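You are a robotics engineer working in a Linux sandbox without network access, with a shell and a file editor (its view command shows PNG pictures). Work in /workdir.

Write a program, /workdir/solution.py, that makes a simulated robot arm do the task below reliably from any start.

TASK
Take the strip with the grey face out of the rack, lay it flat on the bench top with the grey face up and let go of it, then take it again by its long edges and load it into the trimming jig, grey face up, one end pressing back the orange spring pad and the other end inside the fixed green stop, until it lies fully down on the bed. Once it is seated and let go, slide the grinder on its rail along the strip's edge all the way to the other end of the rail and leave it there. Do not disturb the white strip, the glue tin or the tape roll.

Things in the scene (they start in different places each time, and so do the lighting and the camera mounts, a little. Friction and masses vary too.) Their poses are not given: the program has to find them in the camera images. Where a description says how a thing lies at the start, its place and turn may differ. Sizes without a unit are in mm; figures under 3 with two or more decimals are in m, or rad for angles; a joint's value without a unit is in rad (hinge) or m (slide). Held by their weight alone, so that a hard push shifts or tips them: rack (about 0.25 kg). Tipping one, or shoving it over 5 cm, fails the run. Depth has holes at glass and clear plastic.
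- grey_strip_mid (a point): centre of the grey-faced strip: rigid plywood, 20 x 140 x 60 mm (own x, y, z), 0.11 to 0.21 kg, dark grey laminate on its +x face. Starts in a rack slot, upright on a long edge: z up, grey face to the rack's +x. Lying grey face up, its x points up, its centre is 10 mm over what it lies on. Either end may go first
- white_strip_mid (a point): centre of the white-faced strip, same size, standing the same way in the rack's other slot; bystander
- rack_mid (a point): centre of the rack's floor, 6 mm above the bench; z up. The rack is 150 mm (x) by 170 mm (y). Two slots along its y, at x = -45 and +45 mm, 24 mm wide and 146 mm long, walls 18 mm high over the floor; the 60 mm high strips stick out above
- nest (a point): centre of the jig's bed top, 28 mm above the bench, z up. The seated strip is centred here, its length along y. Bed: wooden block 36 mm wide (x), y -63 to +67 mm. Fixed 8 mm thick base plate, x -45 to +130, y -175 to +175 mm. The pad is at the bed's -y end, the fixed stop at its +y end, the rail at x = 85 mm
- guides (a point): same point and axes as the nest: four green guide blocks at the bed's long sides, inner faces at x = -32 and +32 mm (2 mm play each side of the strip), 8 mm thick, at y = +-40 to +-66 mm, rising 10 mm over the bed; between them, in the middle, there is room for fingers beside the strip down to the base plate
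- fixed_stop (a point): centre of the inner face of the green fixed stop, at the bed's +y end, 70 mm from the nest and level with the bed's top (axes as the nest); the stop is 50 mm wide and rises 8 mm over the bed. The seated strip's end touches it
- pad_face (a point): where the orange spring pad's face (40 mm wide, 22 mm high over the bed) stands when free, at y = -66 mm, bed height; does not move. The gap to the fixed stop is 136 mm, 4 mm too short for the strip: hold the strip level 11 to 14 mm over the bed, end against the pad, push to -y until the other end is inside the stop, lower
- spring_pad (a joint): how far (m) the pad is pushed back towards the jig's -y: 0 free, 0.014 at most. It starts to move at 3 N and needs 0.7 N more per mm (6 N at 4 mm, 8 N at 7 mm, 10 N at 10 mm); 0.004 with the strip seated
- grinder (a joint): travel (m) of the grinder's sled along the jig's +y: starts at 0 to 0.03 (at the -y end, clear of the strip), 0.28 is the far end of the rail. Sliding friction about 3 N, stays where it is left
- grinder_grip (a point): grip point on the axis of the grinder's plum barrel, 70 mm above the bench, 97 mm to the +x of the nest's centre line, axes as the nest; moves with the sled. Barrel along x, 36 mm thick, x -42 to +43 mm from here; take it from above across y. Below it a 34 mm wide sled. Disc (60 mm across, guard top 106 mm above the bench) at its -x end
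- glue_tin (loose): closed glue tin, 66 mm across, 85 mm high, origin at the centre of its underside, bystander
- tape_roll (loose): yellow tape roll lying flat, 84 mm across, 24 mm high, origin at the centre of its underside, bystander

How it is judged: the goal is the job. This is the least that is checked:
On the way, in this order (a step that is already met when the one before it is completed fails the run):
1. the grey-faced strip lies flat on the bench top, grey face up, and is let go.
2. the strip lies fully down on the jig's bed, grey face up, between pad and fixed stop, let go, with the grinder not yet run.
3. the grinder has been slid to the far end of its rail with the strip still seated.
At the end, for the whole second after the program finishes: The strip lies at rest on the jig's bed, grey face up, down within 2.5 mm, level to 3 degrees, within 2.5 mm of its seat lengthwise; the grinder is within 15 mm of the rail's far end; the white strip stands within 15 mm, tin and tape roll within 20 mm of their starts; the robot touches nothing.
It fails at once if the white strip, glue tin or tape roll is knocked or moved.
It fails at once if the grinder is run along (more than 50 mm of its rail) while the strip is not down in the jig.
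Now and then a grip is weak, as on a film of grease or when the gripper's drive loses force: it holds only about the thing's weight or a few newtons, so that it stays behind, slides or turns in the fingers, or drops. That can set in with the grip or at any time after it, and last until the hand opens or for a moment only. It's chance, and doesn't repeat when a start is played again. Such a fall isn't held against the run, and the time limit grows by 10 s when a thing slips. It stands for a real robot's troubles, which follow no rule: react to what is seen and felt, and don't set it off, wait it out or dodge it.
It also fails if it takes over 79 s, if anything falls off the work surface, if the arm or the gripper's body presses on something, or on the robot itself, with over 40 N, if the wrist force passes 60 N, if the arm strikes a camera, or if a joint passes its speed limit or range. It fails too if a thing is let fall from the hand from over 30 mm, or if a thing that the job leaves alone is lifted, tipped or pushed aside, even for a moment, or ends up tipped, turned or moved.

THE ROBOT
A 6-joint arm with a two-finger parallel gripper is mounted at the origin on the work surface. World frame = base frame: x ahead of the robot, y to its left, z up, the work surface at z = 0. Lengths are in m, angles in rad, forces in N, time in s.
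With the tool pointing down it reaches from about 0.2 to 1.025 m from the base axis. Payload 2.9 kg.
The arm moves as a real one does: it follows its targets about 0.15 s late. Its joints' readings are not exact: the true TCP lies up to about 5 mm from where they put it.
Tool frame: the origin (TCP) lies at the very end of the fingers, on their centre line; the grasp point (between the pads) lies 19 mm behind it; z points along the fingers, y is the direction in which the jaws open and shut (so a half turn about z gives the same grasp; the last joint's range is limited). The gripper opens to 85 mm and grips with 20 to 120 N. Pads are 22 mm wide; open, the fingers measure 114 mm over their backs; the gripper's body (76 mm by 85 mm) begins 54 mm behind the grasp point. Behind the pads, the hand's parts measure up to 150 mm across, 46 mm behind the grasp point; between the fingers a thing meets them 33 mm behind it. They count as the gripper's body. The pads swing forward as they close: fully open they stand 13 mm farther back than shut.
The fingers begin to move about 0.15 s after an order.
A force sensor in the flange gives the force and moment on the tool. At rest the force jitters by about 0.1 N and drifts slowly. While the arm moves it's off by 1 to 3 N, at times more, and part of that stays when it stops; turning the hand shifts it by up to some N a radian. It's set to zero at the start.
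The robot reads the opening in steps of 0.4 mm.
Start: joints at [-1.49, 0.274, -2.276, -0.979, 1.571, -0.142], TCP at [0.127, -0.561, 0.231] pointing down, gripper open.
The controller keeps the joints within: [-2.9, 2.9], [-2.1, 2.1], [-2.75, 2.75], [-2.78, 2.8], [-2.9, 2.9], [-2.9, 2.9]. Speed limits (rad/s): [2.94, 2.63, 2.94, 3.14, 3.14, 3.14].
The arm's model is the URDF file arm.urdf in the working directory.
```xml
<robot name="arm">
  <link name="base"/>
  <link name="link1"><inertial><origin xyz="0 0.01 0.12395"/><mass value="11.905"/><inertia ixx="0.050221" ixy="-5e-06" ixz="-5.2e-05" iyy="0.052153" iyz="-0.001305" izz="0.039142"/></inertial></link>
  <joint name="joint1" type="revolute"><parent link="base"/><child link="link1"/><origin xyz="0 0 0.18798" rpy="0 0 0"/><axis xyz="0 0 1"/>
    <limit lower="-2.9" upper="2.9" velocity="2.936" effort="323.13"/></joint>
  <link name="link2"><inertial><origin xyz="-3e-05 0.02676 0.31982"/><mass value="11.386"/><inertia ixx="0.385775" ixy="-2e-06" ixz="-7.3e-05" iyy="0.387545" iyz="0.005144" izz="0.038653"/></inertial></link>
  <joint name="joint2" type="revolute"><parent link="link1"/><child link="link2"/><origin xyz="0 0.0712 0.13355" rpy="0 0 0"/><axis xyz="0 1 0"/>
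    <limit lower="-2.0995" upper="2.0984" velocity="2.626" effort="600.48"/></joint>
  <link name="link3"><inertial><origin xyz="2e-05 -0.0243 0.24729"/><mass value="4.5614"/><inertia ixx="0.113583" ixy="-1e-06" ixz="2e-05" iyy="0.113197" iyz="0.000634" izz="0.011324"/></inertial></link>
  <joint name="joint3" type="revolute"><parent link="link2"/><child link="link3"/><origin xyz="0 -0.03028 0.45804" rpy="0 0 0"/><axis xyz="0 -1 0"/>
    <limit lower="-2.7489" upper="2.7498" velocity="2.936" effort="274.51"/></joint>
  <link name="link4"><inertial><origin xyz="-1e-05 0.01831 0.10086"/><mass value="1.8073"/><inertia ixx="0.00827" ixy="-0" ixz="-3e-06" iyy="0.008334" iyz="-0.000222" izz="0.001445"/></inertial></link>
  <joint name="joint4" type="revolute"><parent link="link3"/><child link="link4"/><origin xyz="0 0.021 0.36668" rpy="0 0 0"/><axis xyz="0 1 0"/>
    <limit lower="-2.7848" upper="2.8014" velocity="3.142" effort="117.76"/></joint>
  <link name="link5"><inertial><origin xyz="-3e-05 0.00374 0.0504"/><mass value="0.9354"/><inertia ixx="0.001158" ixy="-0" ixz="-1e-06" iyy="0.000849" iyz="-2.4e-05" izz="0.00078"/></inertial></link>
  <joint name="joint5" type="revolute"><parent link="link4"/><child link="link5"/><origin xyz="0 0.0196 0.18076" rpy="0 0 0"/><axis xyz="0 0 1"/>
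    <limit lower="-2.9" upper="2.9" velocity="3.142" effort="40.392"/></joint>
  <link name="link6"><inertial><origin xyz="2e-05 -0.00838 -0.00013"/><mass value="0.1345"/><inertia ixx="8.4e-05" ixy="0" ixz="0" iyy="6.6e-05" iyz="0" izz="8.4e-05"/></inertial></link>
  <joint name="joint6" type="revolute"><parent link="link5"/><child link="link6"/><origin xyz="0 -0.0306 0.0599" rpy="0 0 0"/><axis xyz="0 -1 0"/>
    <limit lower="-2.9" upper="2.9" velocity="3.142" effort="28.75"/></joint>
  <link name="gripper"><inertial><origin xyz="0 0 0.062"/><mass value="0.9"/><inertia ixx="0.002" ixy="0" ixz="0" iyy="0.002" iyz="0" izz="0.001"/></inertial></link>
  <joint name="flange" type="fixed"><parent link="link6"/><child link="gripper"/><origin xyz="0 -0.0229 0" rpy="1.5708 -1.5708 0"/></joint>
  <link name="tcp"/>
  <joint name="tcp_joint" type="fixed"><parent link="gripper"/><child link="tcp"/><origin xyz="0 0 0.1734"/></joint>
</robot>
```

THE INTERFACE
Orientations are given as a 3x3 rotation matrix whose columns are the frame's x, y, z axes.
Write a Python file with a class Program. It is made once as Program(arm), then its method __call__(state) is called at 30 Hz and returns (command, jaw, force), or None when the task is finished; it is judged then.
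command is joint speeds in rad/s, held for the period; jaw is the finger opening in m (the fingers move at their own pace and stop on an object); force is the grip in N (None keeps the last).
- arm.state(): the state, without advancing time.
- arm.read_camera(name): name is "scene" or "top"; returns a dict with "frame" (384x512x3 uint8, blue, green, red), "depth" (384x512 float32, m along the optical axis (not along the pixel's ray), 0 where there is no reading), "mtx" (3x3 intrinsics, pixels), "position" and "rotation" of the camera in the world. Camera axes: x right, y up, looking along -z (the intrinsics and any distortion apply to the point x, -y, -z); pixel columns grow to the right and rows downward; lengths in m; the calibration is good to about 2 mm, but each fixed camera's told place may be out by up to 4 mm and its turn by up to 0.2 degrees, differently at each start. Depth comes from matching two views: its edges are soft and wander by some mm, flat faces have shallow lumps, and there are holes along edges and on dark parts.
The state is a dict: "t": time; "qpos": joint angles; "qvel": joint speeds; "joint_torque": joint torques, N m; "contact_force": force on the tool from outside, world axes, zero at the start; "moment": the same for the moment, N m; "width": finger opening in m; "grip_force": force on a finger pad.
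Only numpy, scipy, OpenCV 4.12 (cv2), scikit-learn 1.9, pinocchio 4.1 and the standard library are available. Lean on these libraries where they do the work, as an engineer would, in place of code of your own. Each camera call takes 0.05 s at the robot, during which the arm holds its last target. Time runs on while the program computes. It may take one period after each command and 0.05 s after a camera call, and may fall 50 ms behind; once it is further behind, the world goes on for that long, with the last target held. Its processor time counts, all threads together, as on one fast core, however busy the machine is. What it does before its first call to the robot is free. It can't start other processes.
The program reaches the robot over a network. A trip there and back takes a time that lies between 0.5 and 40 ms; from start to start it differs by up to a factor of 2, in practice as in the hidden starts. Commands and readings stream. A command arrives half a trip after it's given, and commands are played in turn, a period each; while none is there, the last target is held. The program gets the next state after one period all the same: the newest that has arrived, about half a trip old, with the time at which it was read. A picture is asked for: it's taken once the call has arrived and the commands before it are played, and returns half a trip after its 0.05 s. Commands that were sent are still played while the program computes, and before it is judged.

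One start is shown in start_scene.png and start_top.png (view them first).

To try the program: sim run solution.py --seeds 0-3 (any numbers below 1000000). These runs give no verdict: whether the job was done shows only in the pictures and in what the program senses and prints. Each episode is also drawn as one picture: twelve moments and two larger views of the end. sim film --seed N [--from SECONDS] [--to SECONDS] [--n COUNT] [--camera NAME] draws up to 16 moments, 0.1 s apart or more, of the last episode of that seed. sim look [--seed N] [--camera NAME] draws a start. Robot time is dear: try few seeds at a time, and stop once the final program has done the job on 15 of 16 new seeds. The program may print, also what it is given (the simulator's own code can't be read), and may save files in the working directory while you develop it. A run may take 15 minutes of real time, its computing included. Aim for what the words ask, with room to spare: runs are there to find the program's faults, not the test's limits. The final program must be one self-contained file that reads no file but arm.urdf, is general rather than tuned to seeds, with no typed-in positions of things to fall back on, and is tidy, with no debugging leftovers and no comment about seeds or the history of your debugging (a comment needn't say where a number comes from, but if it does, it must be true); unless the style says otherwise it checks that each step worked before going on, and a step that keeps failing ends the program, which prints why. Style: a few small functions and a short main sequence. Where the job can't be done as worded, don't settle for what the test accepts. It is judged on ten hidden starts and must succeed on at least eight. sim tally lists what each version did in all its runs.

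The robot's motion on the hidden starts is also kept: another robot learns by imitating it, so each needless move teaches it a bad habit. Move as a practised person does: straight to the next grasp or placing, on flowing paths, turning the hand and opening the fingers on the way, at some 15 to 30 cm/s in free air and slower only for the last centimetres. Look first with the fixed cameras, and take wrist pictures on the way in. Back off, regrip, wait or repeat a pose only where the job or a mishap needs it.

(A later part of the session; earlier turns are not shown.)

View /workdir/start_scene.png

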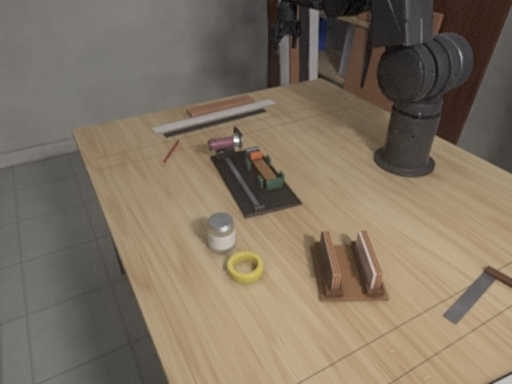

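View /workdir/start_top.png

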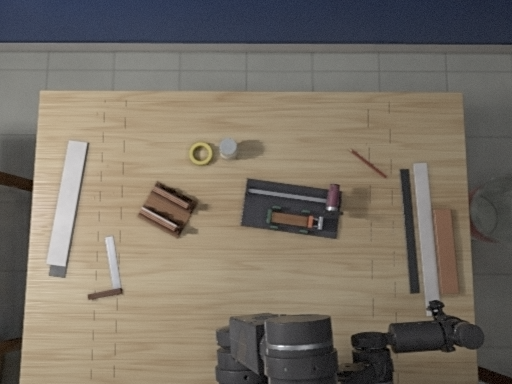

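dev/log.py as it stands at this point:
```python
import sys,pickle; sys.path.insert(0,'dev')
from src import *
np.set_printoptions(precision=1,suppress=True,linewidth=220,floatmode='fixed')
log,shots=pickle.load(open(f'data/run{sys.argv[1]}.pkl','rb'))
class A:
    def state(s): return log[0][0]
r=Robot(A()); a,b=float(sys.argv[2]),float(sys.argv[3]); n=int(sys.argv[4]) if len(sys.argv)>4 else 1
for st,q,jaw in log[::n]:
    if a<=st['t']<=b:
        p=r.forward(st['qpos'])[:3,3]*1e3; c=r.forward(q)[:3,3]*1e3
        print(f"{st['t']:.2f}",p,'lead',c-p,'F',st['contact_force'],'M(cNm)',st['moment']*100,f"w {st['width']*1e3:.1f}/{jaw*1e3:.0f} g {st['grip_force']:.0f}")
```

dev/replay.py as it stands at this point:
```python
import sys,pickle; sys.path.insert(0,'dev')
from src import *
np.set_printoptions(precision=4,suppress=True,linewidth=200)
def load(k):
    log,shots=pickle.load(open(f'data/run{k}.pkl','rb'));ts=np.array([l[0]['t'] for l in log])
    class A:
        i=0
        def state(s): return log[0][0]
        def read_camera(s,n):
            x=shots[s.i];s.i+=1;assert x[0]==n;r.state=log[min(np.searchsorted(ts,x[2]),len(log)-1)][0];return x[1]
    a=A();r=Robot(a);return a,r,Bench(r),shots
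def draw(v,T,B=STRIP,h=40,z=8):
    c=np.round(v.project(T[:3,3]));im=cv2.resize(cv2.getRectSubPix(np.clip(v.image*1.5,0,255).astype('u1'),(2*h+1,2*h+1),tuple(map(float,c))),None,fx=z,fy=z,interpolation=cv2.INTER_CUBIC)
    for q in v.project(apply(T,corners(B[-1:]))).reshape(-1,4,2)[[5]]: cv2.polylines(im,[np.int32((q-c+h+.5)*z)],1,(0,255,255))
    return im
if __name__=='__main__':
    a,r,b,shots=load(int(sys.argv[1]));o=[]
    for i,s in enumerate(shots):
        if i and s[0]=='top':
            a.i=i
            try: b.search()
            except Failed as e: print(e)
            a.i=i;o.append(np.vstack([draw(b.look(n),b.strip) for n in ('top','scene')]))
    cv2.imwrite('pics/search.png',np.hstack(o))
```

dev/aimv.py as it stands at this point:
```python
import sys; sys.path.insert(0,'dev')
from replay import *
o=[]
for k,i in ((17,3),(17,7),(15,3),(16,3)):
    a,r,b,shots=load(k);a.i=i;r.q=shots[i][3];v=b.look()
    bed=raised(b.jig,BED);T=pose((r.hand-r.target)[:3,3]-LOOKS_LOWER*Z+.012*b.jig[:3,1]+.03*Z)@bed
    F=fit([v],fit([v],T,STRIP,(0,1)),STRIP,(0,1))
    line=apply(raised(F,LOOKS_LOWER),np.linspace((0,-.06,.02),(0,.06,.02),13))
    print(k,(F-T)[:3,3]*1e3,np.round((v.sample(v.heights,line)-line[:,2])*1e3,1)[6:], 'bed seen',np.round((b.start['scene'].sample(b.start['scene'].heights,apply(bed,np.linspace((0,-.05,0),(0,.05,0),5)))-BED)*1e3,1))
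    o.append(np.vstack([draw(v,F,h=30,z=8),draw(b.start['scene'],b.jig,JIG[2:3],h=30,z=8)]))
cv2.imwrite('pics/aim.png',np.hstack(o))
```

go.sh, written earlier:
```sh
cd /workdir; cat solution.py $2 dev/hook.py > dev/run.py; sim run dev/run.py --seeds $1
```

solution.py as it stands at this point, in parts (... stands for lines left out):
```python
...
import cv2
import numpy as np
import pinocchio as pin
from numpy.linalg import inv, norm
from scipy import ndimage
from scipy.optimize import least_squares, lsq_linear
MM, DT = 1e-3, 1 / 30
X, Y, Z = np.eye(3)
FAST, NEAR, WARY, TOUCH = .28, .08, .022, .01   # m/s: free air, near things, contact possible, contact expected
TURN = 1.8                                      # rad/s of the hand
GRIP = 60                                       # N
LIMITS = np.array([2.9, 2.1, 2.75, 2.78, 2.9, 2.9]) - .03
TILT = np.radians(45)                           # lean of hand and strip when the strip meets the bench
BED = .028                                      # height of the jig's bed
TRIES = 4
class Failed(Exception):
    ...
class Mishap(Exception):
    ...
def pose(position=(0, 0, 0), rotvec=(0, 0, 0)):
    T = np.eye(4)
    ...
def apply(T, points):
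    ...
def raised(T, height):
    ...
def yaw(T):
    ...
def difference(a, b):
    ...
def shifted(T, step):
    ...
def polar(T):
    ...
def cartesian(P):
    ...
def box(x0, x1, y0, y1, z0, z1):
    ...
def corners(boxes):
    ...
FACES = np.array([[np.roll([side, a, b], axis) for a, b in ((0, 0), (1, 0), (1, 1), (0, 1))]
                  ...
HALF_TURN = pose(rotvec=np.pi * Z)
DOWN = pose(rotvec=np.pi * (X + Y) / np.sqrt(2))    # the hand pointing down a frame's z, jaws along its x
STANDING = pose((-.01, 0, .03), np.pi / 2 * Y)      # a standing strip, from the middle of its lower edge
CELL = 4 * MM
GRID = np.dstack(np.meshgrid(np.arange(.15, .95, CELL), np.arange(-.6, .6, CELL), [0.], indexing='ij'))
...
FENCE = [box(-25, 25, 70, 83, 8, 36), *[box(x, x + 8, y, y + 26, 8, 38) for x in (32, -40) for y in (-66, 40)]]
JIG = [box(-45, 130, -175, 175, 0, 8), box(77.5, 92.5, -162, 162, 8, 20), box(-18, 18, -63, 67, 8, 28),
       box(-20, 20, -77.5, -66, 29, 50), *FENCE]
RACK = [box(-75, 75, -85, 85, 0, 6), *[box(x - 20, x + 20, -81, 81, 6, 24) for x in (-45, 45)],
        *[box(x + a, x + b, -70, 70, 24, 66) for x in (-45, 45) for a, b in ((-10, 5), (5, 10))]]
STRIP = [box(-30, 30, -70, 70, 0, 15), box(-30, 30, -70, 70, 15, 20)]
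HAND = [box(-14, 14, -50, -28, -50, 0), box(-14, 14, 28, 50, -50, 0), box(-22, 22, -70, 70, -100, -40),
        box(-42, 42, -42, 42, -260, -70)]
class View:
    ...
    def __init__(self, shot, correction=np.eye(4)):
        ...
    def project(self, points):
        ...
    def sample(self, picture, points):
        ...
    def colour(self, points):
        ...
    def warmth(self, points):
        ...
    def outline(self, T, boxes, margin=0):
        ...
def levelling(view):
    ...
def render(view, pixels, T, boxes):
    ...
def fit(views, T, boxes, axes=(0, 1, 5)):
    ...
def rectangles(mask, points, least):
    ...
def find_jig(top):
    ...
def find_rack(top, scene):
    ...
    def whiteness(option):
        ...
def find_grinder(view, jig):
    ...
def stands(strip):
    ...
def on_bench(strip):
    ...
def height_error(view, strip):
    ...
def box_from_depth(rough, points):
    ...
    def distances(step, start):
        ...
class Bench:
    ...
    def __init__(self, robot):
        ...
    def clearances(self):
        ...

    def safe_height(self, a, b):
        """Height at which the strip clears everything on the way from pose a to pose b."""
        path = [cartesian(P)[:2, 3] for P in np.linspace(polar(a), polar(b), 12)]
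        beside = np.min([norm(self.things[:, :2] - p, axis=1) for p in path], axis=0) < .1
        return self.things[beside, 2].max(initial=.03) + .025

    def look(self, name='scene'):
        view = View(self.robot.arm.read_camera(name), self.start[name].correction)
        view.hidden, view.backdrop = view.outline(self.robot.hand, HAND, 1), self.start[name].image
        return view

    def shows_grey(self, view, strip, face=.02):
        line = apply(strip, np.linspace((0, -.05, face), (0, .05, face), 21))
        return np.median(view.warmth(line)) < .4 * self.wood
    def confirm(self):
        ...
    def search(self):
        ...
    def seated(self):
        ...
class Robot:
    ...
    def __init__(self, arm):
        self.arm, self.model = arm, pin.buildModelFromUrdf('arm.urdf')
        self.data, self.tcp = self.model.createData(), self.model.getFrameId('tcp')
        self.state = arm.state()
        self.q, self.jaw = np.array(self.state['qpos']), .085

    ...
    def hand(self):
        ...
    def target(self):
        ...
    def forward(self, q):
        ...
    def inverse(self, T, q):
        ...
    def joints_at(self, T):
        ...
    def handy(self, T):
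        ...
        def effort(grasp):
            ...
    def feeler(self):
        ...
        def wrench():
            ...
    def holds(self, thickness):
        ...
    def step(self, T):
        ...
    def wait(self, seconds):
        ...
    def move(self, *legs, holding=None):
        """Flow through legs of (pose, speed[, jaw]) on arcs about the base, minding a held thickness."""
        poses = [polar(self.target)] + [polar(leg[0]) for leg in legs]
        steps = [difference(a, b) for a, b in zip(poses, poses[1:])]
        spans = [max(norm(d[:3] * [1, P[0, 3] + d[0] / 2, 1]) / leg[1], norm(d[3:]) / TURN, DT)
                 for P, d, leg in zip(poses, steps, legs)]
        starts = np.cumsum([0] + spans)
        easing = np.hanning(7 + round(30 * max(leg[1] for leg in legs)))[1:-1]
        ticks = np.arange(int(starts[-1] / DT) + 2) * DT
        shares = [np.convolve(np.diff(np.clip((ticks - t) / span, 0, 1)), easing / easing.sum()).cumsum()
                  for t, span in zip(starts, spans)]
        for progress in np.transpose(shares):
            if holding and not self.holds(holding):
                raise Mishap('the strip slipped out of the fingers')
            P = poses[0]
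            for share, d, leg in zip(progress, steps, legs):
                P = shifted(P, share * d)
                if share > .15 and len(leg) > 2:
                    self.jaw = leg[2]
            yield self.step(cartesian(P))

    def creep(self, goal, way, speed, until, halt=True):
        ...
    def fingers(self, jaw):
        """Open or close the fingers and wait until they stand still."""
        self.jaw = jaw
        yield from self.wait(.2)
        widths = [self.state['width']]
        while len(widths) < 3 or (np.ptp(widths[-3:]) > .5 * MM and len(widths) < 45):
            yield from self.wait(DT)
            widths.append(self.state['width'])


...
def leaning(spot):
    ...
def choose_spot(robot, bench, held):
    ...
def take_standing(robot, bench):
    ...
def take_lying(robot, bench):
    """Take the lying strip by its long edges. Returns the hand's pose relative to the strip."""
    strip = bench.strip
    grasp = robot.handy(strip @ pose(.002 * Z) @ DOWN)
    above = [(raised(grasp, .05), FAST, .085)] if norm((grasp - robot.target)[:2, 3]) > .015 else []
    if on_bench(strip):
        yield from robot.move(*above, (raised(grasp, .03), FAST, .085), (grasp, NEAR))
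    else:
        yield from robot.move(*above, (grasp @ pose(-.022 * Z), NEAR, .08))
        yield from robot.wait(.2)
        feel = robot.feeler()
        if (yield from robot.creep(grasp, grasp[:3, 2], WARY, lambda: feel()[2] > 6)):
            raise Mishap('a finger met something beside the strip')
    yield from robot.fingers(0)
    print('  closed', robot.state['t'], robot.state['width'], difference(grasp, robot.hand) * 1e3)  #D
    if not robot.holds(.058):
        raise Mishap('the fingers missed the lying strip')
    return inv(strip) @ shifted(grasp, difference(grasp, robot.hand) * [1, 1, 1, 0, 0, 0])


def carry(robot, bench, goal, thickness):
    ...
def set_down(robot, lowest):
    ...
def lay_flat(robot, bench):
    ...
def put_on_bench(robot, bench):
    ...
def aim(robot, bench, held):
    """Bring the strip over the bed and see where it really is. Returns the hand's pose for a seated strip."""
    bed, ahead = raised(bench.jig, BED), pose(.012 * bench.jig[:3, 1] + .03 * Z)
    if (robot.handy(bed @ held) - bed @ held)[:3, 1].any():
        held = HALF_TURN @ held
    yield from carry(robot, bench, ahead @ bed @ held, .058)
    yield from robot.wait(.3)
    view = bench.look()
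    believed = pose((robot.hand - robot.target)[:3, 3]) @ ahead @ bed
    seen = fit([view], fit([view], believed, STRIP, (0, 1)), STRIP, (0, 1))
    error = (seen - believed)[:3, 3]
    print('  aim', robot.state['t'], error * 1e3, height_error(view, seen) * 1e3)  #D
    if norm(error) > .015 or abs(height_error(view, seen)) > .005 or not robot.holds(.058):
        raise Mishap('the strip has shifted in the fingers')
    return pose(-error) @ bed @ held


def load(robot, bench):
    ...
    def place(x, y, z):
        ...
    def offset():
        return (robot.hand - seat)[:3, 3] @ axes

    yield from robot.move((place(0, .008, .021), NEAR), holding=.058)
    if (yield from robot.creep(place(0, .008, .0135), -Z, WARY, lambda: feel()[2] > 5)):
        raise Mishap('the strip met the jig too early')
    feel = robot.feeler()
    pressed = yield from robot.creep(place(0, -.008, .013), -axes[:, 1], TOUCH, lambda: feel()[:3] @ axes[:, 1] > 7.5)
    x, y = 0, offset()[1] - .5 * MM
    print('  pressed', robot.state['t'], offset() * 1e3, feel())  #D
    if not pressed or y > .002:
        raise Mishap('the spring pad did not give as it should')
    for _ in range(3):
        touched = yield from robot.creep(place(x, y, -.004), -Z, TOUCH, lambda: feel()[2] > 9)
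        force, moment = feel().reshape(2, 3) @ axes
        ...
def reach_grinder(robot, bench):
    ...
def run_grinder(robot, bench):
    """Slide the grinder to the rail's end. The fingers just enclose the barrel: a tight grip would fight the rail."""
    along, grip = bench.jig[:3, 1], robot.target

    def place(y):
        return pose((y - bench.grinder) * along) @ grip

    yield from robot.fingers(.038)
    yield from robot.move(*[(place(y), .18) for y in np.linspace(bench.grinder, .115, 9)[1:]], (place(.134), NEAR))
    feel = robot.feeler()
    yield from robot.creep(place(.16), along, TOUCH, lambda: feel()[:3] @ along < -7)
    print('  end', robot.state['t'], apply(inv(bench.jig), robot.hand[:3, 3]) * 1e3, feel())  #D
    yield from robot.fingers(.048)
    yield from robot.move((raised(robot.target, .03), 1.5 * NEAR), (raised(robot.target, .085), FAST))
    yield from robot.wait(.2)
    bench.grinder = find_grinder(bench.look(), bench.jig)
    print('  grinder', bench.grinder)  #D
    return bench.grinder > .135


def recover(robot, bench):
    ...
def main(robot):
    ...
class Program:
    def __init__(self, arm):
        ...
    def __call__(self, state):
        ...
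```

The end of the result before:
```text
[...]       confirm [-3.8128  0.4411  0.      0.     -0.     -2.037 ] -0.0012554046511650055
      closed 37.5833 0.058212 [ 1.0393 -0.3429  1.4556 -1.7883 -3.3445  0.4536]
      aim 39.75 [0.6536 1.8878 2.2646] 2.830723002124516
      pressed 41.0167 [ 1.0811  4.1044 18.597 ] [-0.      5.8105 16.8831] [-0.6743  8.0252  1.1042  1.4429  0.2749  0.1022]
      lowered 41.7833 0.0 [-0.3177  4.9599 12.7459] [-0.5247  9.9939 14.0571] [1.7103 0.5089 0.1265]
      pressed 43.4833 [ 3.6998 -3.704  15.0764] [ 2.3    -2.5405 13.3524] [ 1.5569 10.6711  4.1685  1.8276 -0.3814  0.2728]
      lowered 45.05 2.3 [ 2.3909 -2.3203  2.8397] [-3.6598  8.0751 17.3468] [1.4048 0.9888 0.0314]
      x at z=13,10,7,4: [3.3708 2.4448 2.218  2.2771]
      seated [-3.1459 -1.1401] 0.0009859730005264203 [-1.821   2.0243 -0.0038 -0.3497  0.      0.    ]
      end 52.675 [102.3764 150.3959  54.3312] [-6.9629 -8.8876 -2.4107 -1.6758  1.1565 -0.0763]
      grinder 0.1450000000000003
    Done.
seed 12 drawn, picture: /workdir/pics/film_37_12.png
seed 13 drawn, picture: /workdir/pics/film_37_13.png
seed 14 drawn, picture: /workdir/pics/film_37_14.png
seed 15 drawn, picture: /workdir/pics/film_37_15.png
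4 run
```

```bash
cd /workdir; python dev/log.py 24 12.4 20 4; cat > dev/aimv.py <<'E'
import sys; sys.path.insert(0,'dev')
from replay import *
o=[]
for k,n in eval(sys.argv[1]):
    a,r,b,shots=load(k)
    i=[i for i in range(2,len(shots)-2) if shots[i][2]==shots[i+2][2]][n]
    a.i=i;r.q=shots[i][3];v=b.look(frames=3)
    bed=raised(b.jig,BED);T=pose((r.hand-r.target)[:3,3]-LOOKS_LOWER*Z+.012*b.jig[:3,1]+.03*Z)@bed
    F=fit([v],fit([v],T,STRIP,(0,1)),STRIP,(0,1))
    print(k,(F-T)[:3,3]@b.jig[:3,:3]*1e3,b.jig[:2,3])
    for x in (-.015,0,.015):
        line=apply(raised(F,LOOKS_LOWER),np.linspace((x,-.06,.02),(x,.06,.02),13))
        print('   ',np.round((v.sample(v.heights,line)-line[:,2])*1e3,1)[4:],v.sample(v.hidden,line)[4:]*1)
    im=draw(v,F,h=30,z=8);img=v.image;v.image=cv2.applyColorMap(np.uint8(np.clip((v.heights-F[2,3]-.0214+.012)/.024,0,1)*255),cv2.COLORMAP_TURBO)/1.5
    v.image[v.hidden]*=.7
    o.append(np.vstack([im,draw(v,F,h=30,z=8),draw(b.start['scene'],b.jig,JIG[2:3],h=30,z=8)]))
cv2.imwrite('pics/aim.png',np.hstack(o))
E
python dev/aimv.py "((24,0),(24,1),(21,0),(19,0))"
```

View /workdir/pics/aim.png

```text
12.53 [374.2 277.7   2.9] lead [-1.2 -0.6 -1.7] F [-2.2 -2.3 20.7] M(cNm) [ 1.4 -8.8  6.0] w 58.2/0 g 65
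12.66 [374.2 277.7   2.9] lead [-1.2 -0.7  2.3] F [-1.7 -2.1 21.6] M(cNm) [ -0.3 -11.5   5.5] w 58.2/0 g 65
12.79 [374.2 277.7   2.9] lead [-1.1 -0.6 17.4] F [-0.7 -0.7  3.7] M(cNm) [ 19.5 -28.2   3.6] w 58.2/0 g 64
12.93 [374.0 277.6   8.4] lead [-0.9 -0.6 41.2] F [-1.7 -1.8 -3.4] M(cNm) [ 4.5 -5.3  4.3] w 58.2/0 g 64
13.06 [373.5 277.3  30.9] lead [ 2.8 -4.4 50.1] F [-2.4 -1.3 -1.6] M(cNm) [ 5.2 -2.7  4.4] w 58.2/0 g 64
13.19 [376.6 275.8  64.7] lead [ 13.1 -21.3  30.4] F [-3.6 -1.6  0.3] M(cNm) [9.7 0.1 4.1] w 58.2/0 g 64
13.32 [389.3 265.3  92.4] lead [ 19.4 -40.6   4.1] F [-2.7 -0.6  0.8] M(cNm) [11.3 -4.5  7.0] w 58.2/0 g 64
13.46 [405.8 239.2  98.7] lead [ 20.3 -47.0  -2.2] F [-3.1 -0.4 -0.4] M(cNm) [ 5.5 -6.0  6.7] w 58.2/0 g 64
13.59 [421.4 206.2  96.7] lead [ 19.5 -47.9  -0.2] F [-2.0 -1.1 -2.5] M(cNm) [ 4.0 -6.9  4.9] w 58.2/0 g 64
13.72 [435.3 172.1  95.6] lead [ 17.7 -48.7   0.9] F [-1.1 -0.0 -2.2] M(cNm) [ 0.9 -6.5  4.6] w 58.2/0 g 64
13.86 [448.2 137.5  95.2] lead [ 14.2 -50.0   1.3] F [-1.3  0.2 -1.4] M(cNm) [ 1.7 -6.0  3.1] w 58.2/0 g 64
13.99 [458.7 101.9  94.9] lead [ 10.1 -51.1   1.6] F [-1.9  0.3 -1.9] M(cNm) [ 0.1 -8.0  2.8] w 58.2/0 g 64
14.12 [466.1  65.6  94.5] lead [  6.3 -51.8   2.0] F [-1.0  0.6 -1.8] M(cNm) [-0.8 -5.3  2.1] w 58.2/0 g 64
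14.26 [470.7  28.8  94.2] lead [  2.4 -52.3   2.3] F [-1.5 -0.6 -0.8] M(cNm) [ 0.6 -8.2  2.3] w 58.2/0 g 64
14.39 [472.3  -8.4  93.9] lead [ -1.6 -52.4   2.6] F [ 0.3  1.5 -1.5] M(cNm) [-3.5 -5.6  4.0] w 58.2/0 g 64
14.53 [471.1 -45.7  93.6] lead [ -5.6 -52.3   2.9] F [-1.8  0.6 -0.4] M(cNm) [-2.5 -4.7  0.7] w 58.2/0 g 64
14.66 [467.0 -82.8  93.5] lead [ -9.7 -51.8   3.0] F [-0.3  0.1 -1.3] M(cNm) [-2.8 -5.2  0.9] w 58.2/0 g 64
14.79 [ 460.2 -119.7   93.9] lead [-14.0 -50.9   2.6] F [-0.4 -0.4 -1.8] M(cNm) [-2.6 -5.7  1.2] w 58.2/0 g 64
14.93 [ 450.3 -155.9   93.9] lead [-18.0 -49.8   2.6] F [ 0.9 -0.2 -1.2] M(cNm) [-3.7 -6.9  0.9] w 58.2/0 g 64
15.06 [ 437.5 -191.3   93.9] lead [-21.9 -48.3   2.6] F [ 1.6  0.1 -0.3] M(cNm) [-3.6 -3.4  1.8] w 58.2/0 g 64
15.19 [ 422.0 -225.7   93.8] lead [-25.0 -45.5   1.6] F [ 1.3  1.3 -1.4] M(cNm) [-4.4 -2.0  0.9] w 58.2/0 g 64
15.32 [ 404.3 -258.5   94.1] lead [-20.9 -32.6  -7.5] F [ 0.3 -1.4 -0.8] M(cNm) [-5.6 -0.9  1.3] w 58.2/0 g 64
15.46 [ 389.5 -284.8   93.2] lead [ -9.5 -10.9 -20.4] F [-0.1 -0.6  1.2] M(cNm) [-10.2   4.5   1.4] w 58.2/0 g 64
15.59 [ 382.0 -295.8   81.7] lead [ -2.1  -0.0 -17.7] F [-0.3 -0.8  0.4] M(cNm) [-5.7  5.9  1.3] w 58.2/0 g 64
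15.72 [ 379.6 -295.9   67.6] lead [ 0.4  0.1 -6.5] F [ 0.5 -0.3 -1.9] M(cNm) [ 0.1  1.8 -1.0] w 58.2/0 g 64
15.86 [ 379.4 -295.7   61.6] lead [ 0.5 -0.1 -0.7] F [ 0.1  0.5 -1.0] M(cNm) [-2.9 -1.5  1.3] w 58.2/0 g 64
15.99 [ 380.1 -296.4   61.7] lead [-0.1  0.6 -0.8] F [-0.2 -0.4 -0.2] M(cNm) [-3.4 -1.9  0.3] w 58.2/0 g 64
16.12 [ 380.2 -296.6   61.9] lead [-0.2  0.8 -1.0] F [-0.0  0.2 -0.7] M(cNm) [-2.8  0.1  0.2] w 58.2/0 g 64
16.43 [ 380.4 -296.7   62.0] lead [-0.3  1.7 -4.4] F [ 0.0  0.0 -0.5] M(cNm) [-1.1 -0.8  0.5] w 58.2/0 g 64
16.56 [ 380.5 -296.9   60.7] lead [-0.1  3.3 -9.5] F [ 0.2  0.2 -0.5] M(cNm) [-1.1  0.3 -0.2] w 58.2/0 g 64
16.69 [ 380.1 -295.8   54.5] lead [ 0.4  3.1 -7.2] F [ 0.1 -0.1  0.0] M(cNm) [-3.3 -1.3 -0.1] w 58.2/0 g 64
16.82 [ 380.2 -293.9   48.1] lead [ 0.3  0.3 -1.3] F [-0.1 -1.0 11.4] M(cNm) [-91.0  12.7 -10.1] w 58.2/0 g 66
16.96 [ 380.3 -293.4   46.0] lead [ 0.1 -2.2 -0.1] F [-0.1  2.4 10.5] M(cNm) [-17.7  11.2  -8.1] w 58.2/0 g 66
17.09 [ 381.2 -294.3   46.0] lead [-0.8 -3.2 -0.9] F [-1.9  3.3 10.3] M(cNm) [-18.0  50.7 -17.7] w 58.2/0 g 66
17.23 [ 382.3 -295.6   45.7] lead [-2.0 -3.9 -1.5] F [-2.7  3.2 11.2] M(cNm) [-23.0  65.0 -20.9] w 58.2/0 g 66
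17.36 [ 383.0 -297.4   45.3] lead [-2.7 -4.1 -1.9] F [-1.3  4.0 10.5] M(cNm) [-1.8 30.6 -9.3] w 58.2/0 g 66
17.49 [ 383.3 -299.6   44.9] lead [-3.1 -3.8 -2.4] F [-1.2  4.2 12.6] M(cNm) [ -5.1  42.8 -13.1] w 58.2/0 g 66
17.62 [ 383.5 -301.9   44.6] lead [-3.4 -3.5 -2.8] F [-1.4  4.9 12.9] M(cNm) [ -1.9  36.5 -10.4] w 58.2/0 g 66
17.76 [ 383.5 -303.9   43.8] lead [-3.4  0.1 -1.7] F [-0.3  4.7 13.0] M(cNm) [ 1.0 30.0 -7.9] w 58.2/0 g 66
17.89 [ 383.5 -304.5   43.4] lead [-3.3  0.8 -2.3] F [-1.3  5.5 12.5] M(cNm) [  9.1  36.3 -10.1] w 58.2/0 g 66
18.02 [ 383.2 -304.2   42.7] lead [-3.0  0.5 -2.7] F [ 0.2  6.1 12.5] M(cNm) [ 17.5  22.8 -13.2] w 58.2/0 g 66
18.16 [ 383.0 -304.1   41.7] lead [-2.9  0.4 -0.2] F [-4.7  7.0 38.5] M(cNm) [ 21.9 106.0 -13.3] w 58.2/0 g 69
18.29 [ 383.1 -304.1   41.7] lead [-2.8  0.8  4.1] F [-5.0  7.2 41.8] M(cNm) [ 27.3 114.8 -16.6] w 58.2/0 g 70
18.43 [ 382.9 -303.8   41.9] lead [-1.4  5.2  5.5] F [ 3.4  3.3 21.1] M(cNm) [-36.9 -52.0   8.3] w 58.2/0 g 68
18.56 [ 383.6 -303.5   44.2] lead [-0.9 10.0  3.0] F [-0.4 -0.9  4.6] M(cNm) [-45.4  14.5  -3.6] w 58.2/0 g 66
18.69 [ 383.5 -297.5   43.6] lead [-0.7  4.3  3.3] F [ 0.8 -1.6  4.9] M(cNm) [-48.1  -2.2   0.3] w 58.2/0 g 66
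18.82 [ 383.2 -294.7   44.4] lead [-0.3  3.7  4.9] F [ -1.5 -18.3  -1.7] M(cNm) [-384.3   36.4   31.9] w 58.2/0 g 65
18.96 [ 383.7 -294.3   46.2] lead [-0.8  2.3  1.4] F [ -2.0 -25.9  -1.1] M(cNm) [-527.1   42.9   40.1] w 58.2/0 g 65
19.09 [ 383.9 -294.3   47.1] lead [-1.0  1.6  0.1] F [ -0.9 -22.9  -1.5] M(cNm) [-467.8   28.7   30.0] w 58.2/0 g 65
19.23 [ 383.9 -294.3   47.1] lead [-1.1 -0.4 -0.8] F [ -1.6 -23.0  -1.5] M(cNm) [-466.9   28.1   30.6] w 58.2/0 g 65
19.36 [ 383.9 -294.3   47.1] lead [-1.2 -2.4 -1.6] F [ -1.6 -22.7  -1.0] M(cNm) [-467.6   27.2   29.6] w 58.2/0 g 65
19.49 [ 383.9 -294.3   47.0] lead [-1.2 -4.3 -2.4] F [ -1.2 -18.8  -1.9] M(cNm) [-399.1   27.3   27.4] w 58.2/0 g 65
19.62 [ 384.1 -295.0   47.1] lead [-1.4 -0.9  0.1] F [-0.3 -0.5 -1.2] M(cNm) [ 0.5 -1.5 -1.6] w 58.2/0 g 65
19.76 [ 383.6 -294.4   46.3] lead [-2.3  0.7  0.9] F [-0.1 -0.4 -0.3] M(cNm) [ 3.0  1.6 -0.4] w 58.2/0 g 65
19.89 [ 383.6 -294.3   46.2] lead [-3.0  1.7  0.9] F [ 0.6 -0.4 -0.1] M(cNm) [ 7.0 -1.9  0.7] w 58.2/0 g 65
24 [-3.5785 -8.7921  0.    ] [ 0.3798 -0.3065]
    [-2.2  0.   2.9  4.7  5.7  5.6  4.9  3.2  0.6] [1 1 0 1 1 1 1 1 0]
    [0.1 0.  0.9 2.6 4.4 5.4 5.7 4.9 2.8] [1 1 0 0 0 0 0 1 0]
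    [11.7  4.7  1.3  1.   1.7  3.1  4.2  4.2  2.6] [1 1 0 0 0 0 0 0 0]
24 [-1.5539 -1.9409  0.    ] [ 0.3798 -0.3065]
    [-2.4 -0.3  1.9  3.2  3.8  3.6  3.   1.7 -1. ] [1 0 0 1 1 1 1 1 0]
    [ 0.2 -0.4  0.4  1.7  3.   3.7  3.7  3.2  1.9] [1 0 0 0 0 0 0 0 0]
    [9.8 4.2 0.7 0.3 0.7 1.9 2.3 2.4 1.3] [1 1 0 0 0 0 0 0 0]
21 [-2.8113 -5.7904  0.    ] [ 0.4075 -0.2943]
    [-1.4  0.2  1.7  2.5  2.1  0.9 -0.3 -2.3 -6.1] [1 1 0 1 1 1 1 1 0]
    [ 2.   1.9  2.4  2.7  2.5  1.7  1.   0.1 -0.9] [1 1 0 0 0 0 0 0 0]
    [14.9  7.4  3.1  1.9  1.8  1.7  1.1 -0.1 -1.2] [1 1 0 0 0 0 0 0 0]
19 [ 4.3091 -1.371   0.    ] [ 0.4298 -0.1286]
    [-3.2 -4.2 -4.1 -3.4 -2.2 -2.4 -3.1 -3.7 -4.7] [1 1 0 1 1 1 1 0 0]
    [ 1.4 -2.9 -4.1 -4.8 -4.2 -2.7 -1.9 -1.8 -2.2] [1 1 0 0 0 0 0 0 0]
    [15.5  5.7 -1.4 -3.4 -4.3 -3.8 -2.9 -1.9 -1.9] [1 1 1 0 0 0 0 0 0]
```

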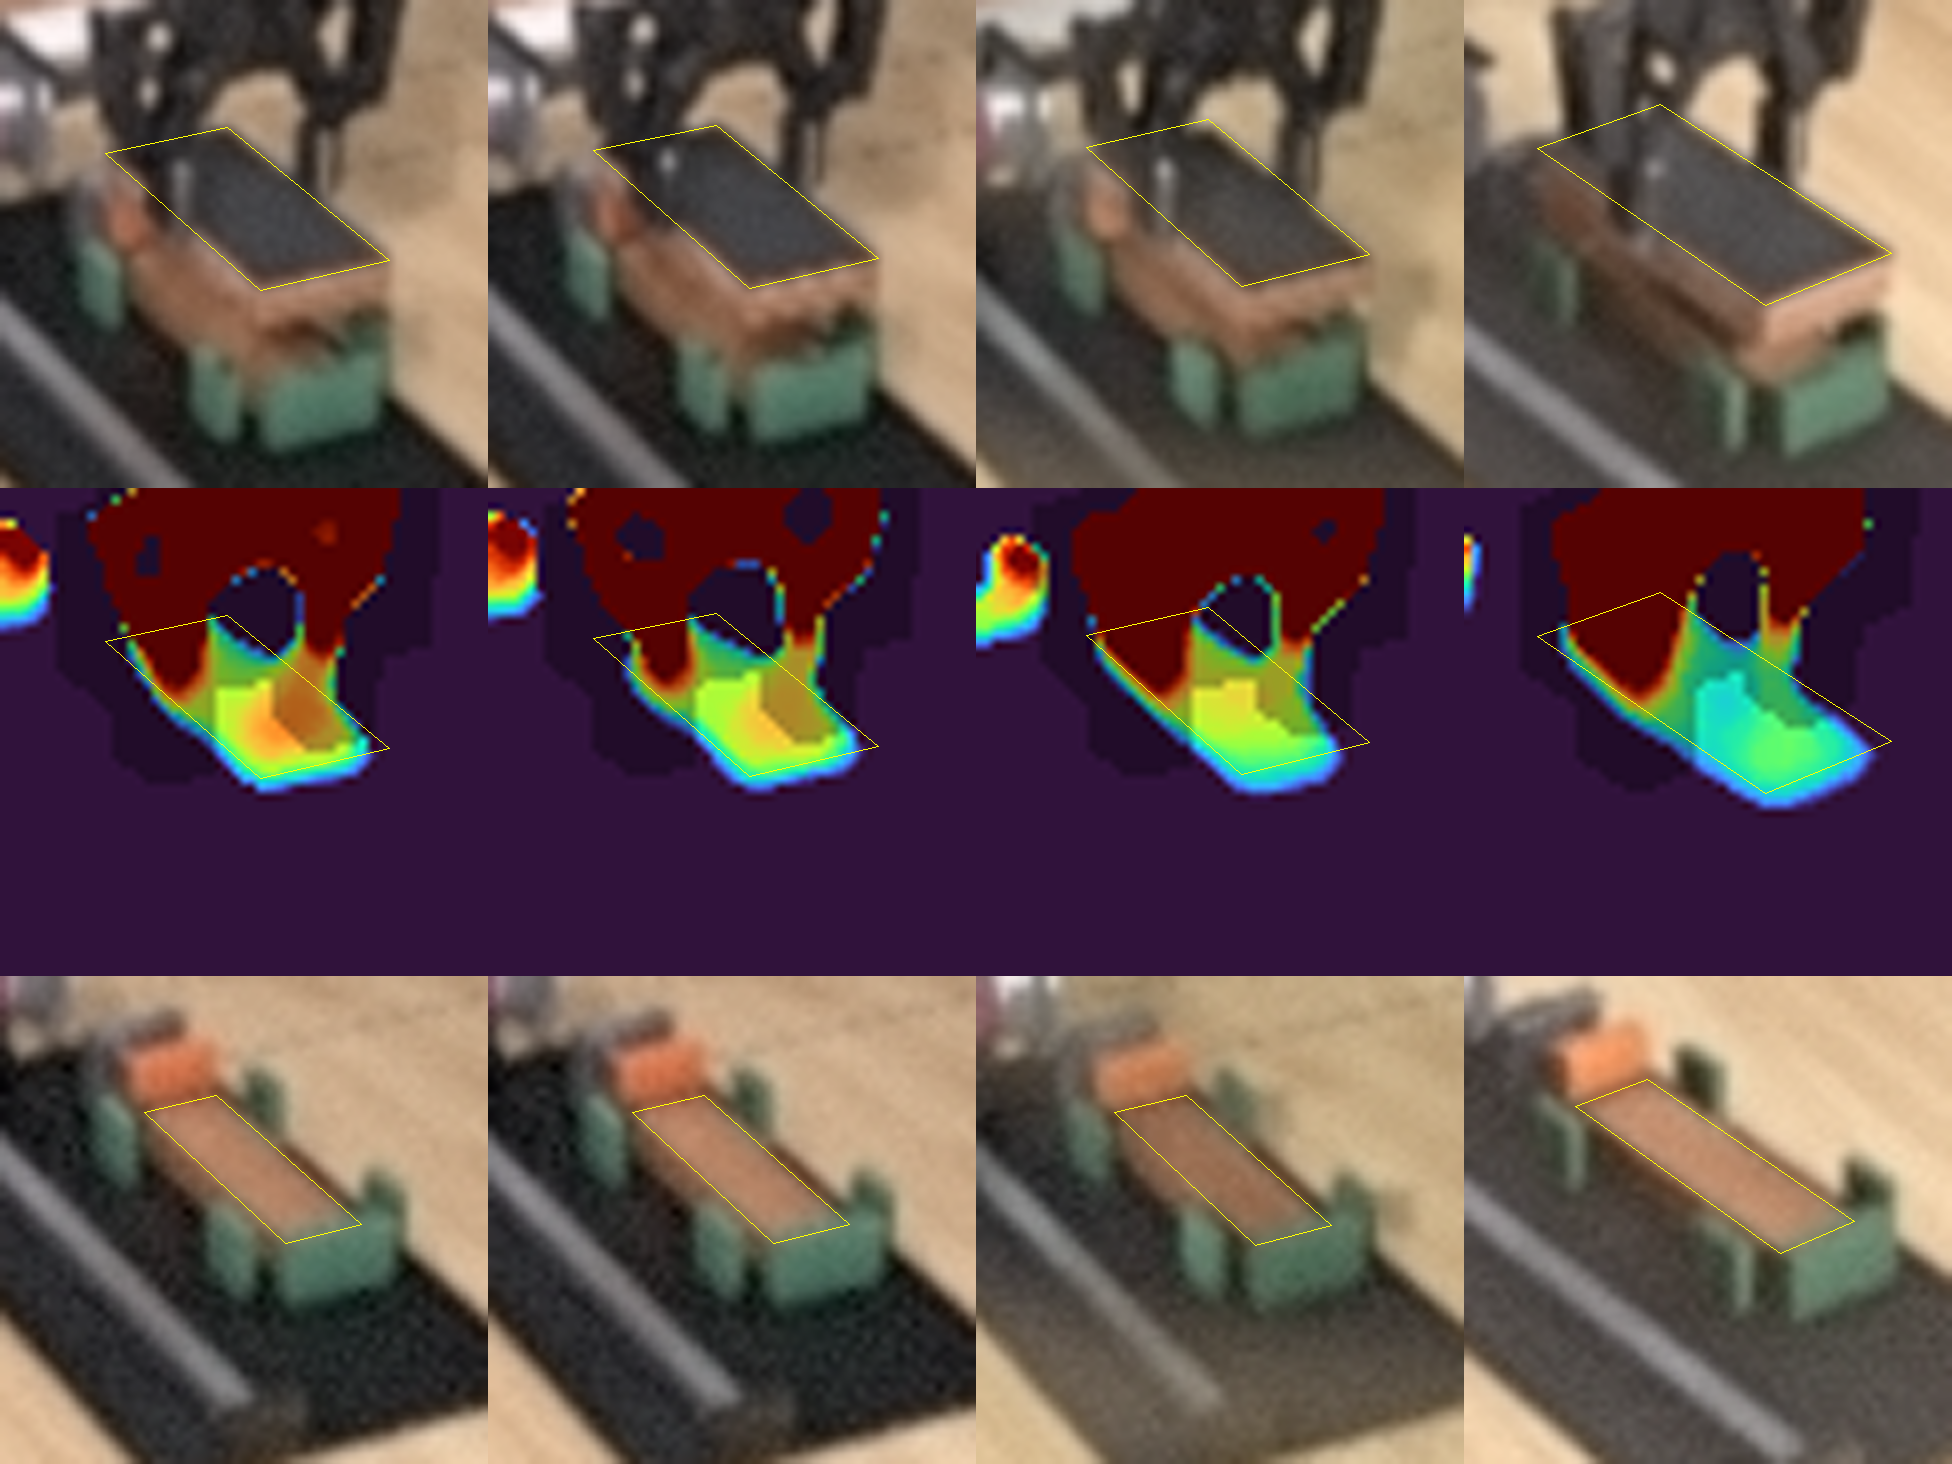

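```bash
cd /workdir; python - <<'E'
s=open('dev/src.py').read()
def rep(a,b):
    global s
    assert a in s,a
    s=s.replace(a,b)
def between(a,b,new):
    global s
    i=s.index(a);j=s.index(b,i);s=s[:i]+new+s[j:]
rep("LOOKS_LOWER = 1.4","LOOKS_LOWER = 1.6")
between("    def look(self, name","        view.hidden, view.backdrop",'''    def look(self, name='scene'):
        view = View(self.robot.arm.read_camera(name), self.start[name].correction)
''')
rep("bench.look(frames=3)","bench.look()")
between("    rise, sight = ","def load(",'''    error, rise = (seen - believed)[:3, 3], height_error(view, raised(seen, LOOKS_LOWER))
    print('  aim', robot.state['t'], error * 1e3, rise * 1e3, robot.slackened)  #D
    error = error + AIM_FAULT(bench)  #D
    if norm(error) < .018 and abs(rise) < .007 and not robot.slackened:
        return pose(-error) @ bed @ held


''')
rep("strip @ pose(MM * Z) @ DOWN","strip @ pose(.002 * Z) @ DOWN")
rep("self.q, self.jaw = np.array(self.state['qpos']), .085","self.q, self.jaw = np.array(self.state['qpos']), .085\n        self.slackened = False      # whether the present grip has been felt to give way")
rep("            P = poses[0]\n","            self.slackened |= self.state['grip_force'] < GRIP / 2\n            P = poses[0]\n")
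rep("            widths.append(self.state['width'])\n","            widths.append(self.state['width'])\n        self.slackened = False\n")
between("    axes, x = bench.jig","        force, moment = feel()",'''    axes, x, feel = bench.jig[:3, :3], 0, robot.feeler()

    def offset(T):
        return (T - seat)[:3, 3] @ axes

    def before_pad():
        return pose(axes @ [x, .013, .0195]) @ seat, .05

    yield from robot.move(before_pad(), holding=.058)
    for _ in range(3):
        pressed = yield from robot.creep(axes @ [0, -np.cos(.38), -np.sin(.38)], .025, SOFT, 7.3, feel=feel)
        print('  pressed', robot.state['t'], offset(robot.hand) * 1e3, offset(robot.target) * 1e3, feel())  #D
        if not pressed or feel()[2] > 7:
            raise Mishap('the strip did not press the spring pad back')
        if not (yield from robot.creep(-Z, offset(robot.target)[2], HARD, 7, beyond=.006, feel=feel)):
            raise Mishap('the strip did not meet the bed')
''')
rep("before_pad(), holding=.058)\n    else:","before_pad(), holding=.058)\n        yield from robot.wait(LAG)\n    else:")
open('dev/src.py','w').write(s)
E
cat > dev/noprobe.py <<'E'

def PROBE(*a):
    yield from ()
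def AIM_FAULT(b): return 0
E
mk(){ cat dev/noprobe.py > dev/$1.py; cat >> dev/$1.py; }
mk xp <<'E'
def AIM_FAULT(b): return .0036*b.jig[:3,0]
E
mk xm <<'E'
def AIM_FAULT(b): return -.0036*b.jig[:3,0]
E
bash dev/go.sh 15 dev/noprobe.py; bash dev/go.sh 16 dev/xp.py; bash dev/go.sh 17 dev/xm.py
```

```text
seed 15: ran (30.36 s, 0.38 s of it while the program computed)
  peaks (forces smoothed over 0.04 s; joint_speed as a share of its limit): {'wrist_N': 20.1, 'joint_speed': 0.63}
  printed:
    log 25
      closed 5.7167 0.019007999999999997 [-0.2759  0.2375 -1.0025 -0.0155  0.0226 -0.0012]
      spot [0.374 0.28 ] -53.17915694791746
      touch 9.45 [0.5232 0.3349 1.2621]
      confirm [-1.0887 -3.0889  0.      0.      0.      0.0833] 0.0005111280083656307
      closed 12.6083 0.058212 [ 1.1823  0.6066  1.9157  2.1491 -4.6271 -0.0293]
      aim 16.2083 [-3.974  -9.1217  0.    ] 4.5241208802716395 False
      pressed 17.9333 [ 0.4424 -1.4495 13.9719] [-0.     -0.6699 14.0401] [ 0.5877  7.053   1.0503  1.3185 -0.0903  0.1505]
      lowered 19.9667 0.0 [-1.2586 -0.3847 -0.2335] [-3.7425  8.8127 13.9299] [ 1.5081  0.9587 -0.0156]
      x at z=13,10,7,4: [ 0.3278 -0.7661 -1.446  -1.3549]
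      seated [-2.2793 -2.0119] -6.047594547272522e-05 [-0.7082  0.9714 -0.0006 -0.1263 -0.     -0.    ]
      end 27.6 [102.356  150.3819  54.3315] [-6.9666 -9.4268 -3.2285 -1.5856  1.1871 -0.0787]
      grinder 0.1455000000000003
    Done.
seed 15 drawn, picture: /workdir/pics/film_38_15.png
1 run
seed 16: ran (31.09 s, 0.53 s of it while the program computed)
  peaks (forces smoothed over 0.04 s; joint_speed as a share of its limit): {'wrist_N': 23.82, 'joint_speed': 0.6}
  printed:
    log 26
      closed 5.6167 0.019007999999999997 [-0.3132 -0.583  -1.4191  0.007   0.0049  0.0276]
      spot [0.71  0.296] -67.36867589620971
      touch 9.6167 [0.6435 0.1916 0.4672]
      confirm [ 1.6146 -2.6648  0.      0.     -0.     -0.0915] 0.0006545777618885071
      closed 12.7833 0.058212 [ 1.2932  0.4478  1.7239  1.5413 -3.9552  0.0323]
      aim 15.95 [-0.5691 -1.2632  0.    ] -2.0749921057690024 False
      pressed 17.575 [ 0.1856 -1.282  13.8588] [ 0.     -0.6699 14.0401] [0.0442 7.1284 0.6781 1.2903 0.012  0.1498]
      lowered 18.2083 0.0 [-0.0696 -1.824  10.7535] [-4.1429  9.2171 17.373 ] [1.5628 1.2652 0.0691]
      pressed 20.2417 [ 1.9552 -2.0021 13.0357] [ 2.3    -1.6605 13.6444] [-0.4097  7.5937  0.8396  1.3888  0.0129  0.1231]
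      lowered 22.175 2.3 [ 1.75   -2.5607  0.7836] [-5.2144  9.5245 13.3748] [ 1.6143  1.1405 -0.0044]
      x at z=13,10,7,4: [1.9552 1.5405 1.5919 1.5991]
      seated [-2.0417  0.6452] -0.0004403586983680735 [-0.5705  2.9145  0.0073  0.0523 -0.      0.    ]
      end 28.3333 [102.4883 142.6344  54.4519] [ 0.4536 -8.5698 -0.9033 -1.5381 -0.0321  0.0024]
      grinder 0.1420000000000003
    Done.
seed 16 drawn, picture: /workdir/pics/film_39_16.png
1 run
seed 17: ran (34.92 s, 0.47 s of it while the program computed)
  peaks (forces smoothed over 0.04 s; joint_speed as a share of its limit): {'wrist_N': 19.85, 'joint_speed': 0.7}
  printed:
    log 27
      closed 5.7417 0.019007999999999997 [-1.0278 -0.4009 -0.5677 -0.034   0.104   0.0449]
      spot [0.374 0.264] -54.78240703180722
      touch 9.675 [0.556  0.2882 1.1268]
      confirm [ 3.3422 -4.6238  0.      0.      0.      0.4427] 0.0011750604212284084
      closed 12.8333 0.058212 [ 1.172   0.5948  1.8732  2.1598 -4.6396 -0.128 ]
      aim 15.9333 [ 1.5332 -0.2027  0.    ] 2.0302129426844617 False
      pressed 17.8 [ 0.4257 -4.6066 12.4363] [ 0.     -4.137  12.6553] [ 0.688   7.3201  1.4183  1.3054 -0.0572  0.0783]
      lowered 18.5 0.0 [ 0.2779 -5.1568  8.8872] [-3.1575  8.4212 13.8933] [1.5627 0.2882 0.07  ]
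      pressed 20.8667 [-1.9543 -5.1129 12.2853] [-2.3    -4.6322 12.4575] [ 0.1315  7.4833  1.1022  1.3711 -0.047   0.1389]
      lowered 21.7333 -2.3 [-2.2702 -5.5798  7.3567] [-4.0122  7.3783  9.5858] [1.7008 0.5718 0.0577]
      pressed 24.1333 [-4.3596 -5.2677 12.2865] [-4.6    -4.6322 12.4575] [ 0.4852  7.5925  1.3394  1.3986 -0.0427  0.1283]
      lowered 26.2333 -4.6 [-4.6397 -5.7597 -0.4967] [-3.711   8.7691 12.1285] [1.6055 0.961  0.021 ]
      x at z=13,10,7,4: [-4.3343 -4.4079 -5.0444 -4.7861]
      seated [-1.4708 -1.17  ] 0.0009937849342823019 [-0.1603  1.2532 -0.0002 -0.0196  0.      0.    ]
      end 32.1583 [102.6198 141.196   54.6217] [  3.3358 -13.2233  -1.4376  -2.281   -0.6451   0.0958]
      grinder 0.1440000000000003
    Done.
seed 17 drawn, picture: /workdir/pics/film_40_17.png
1 run
```

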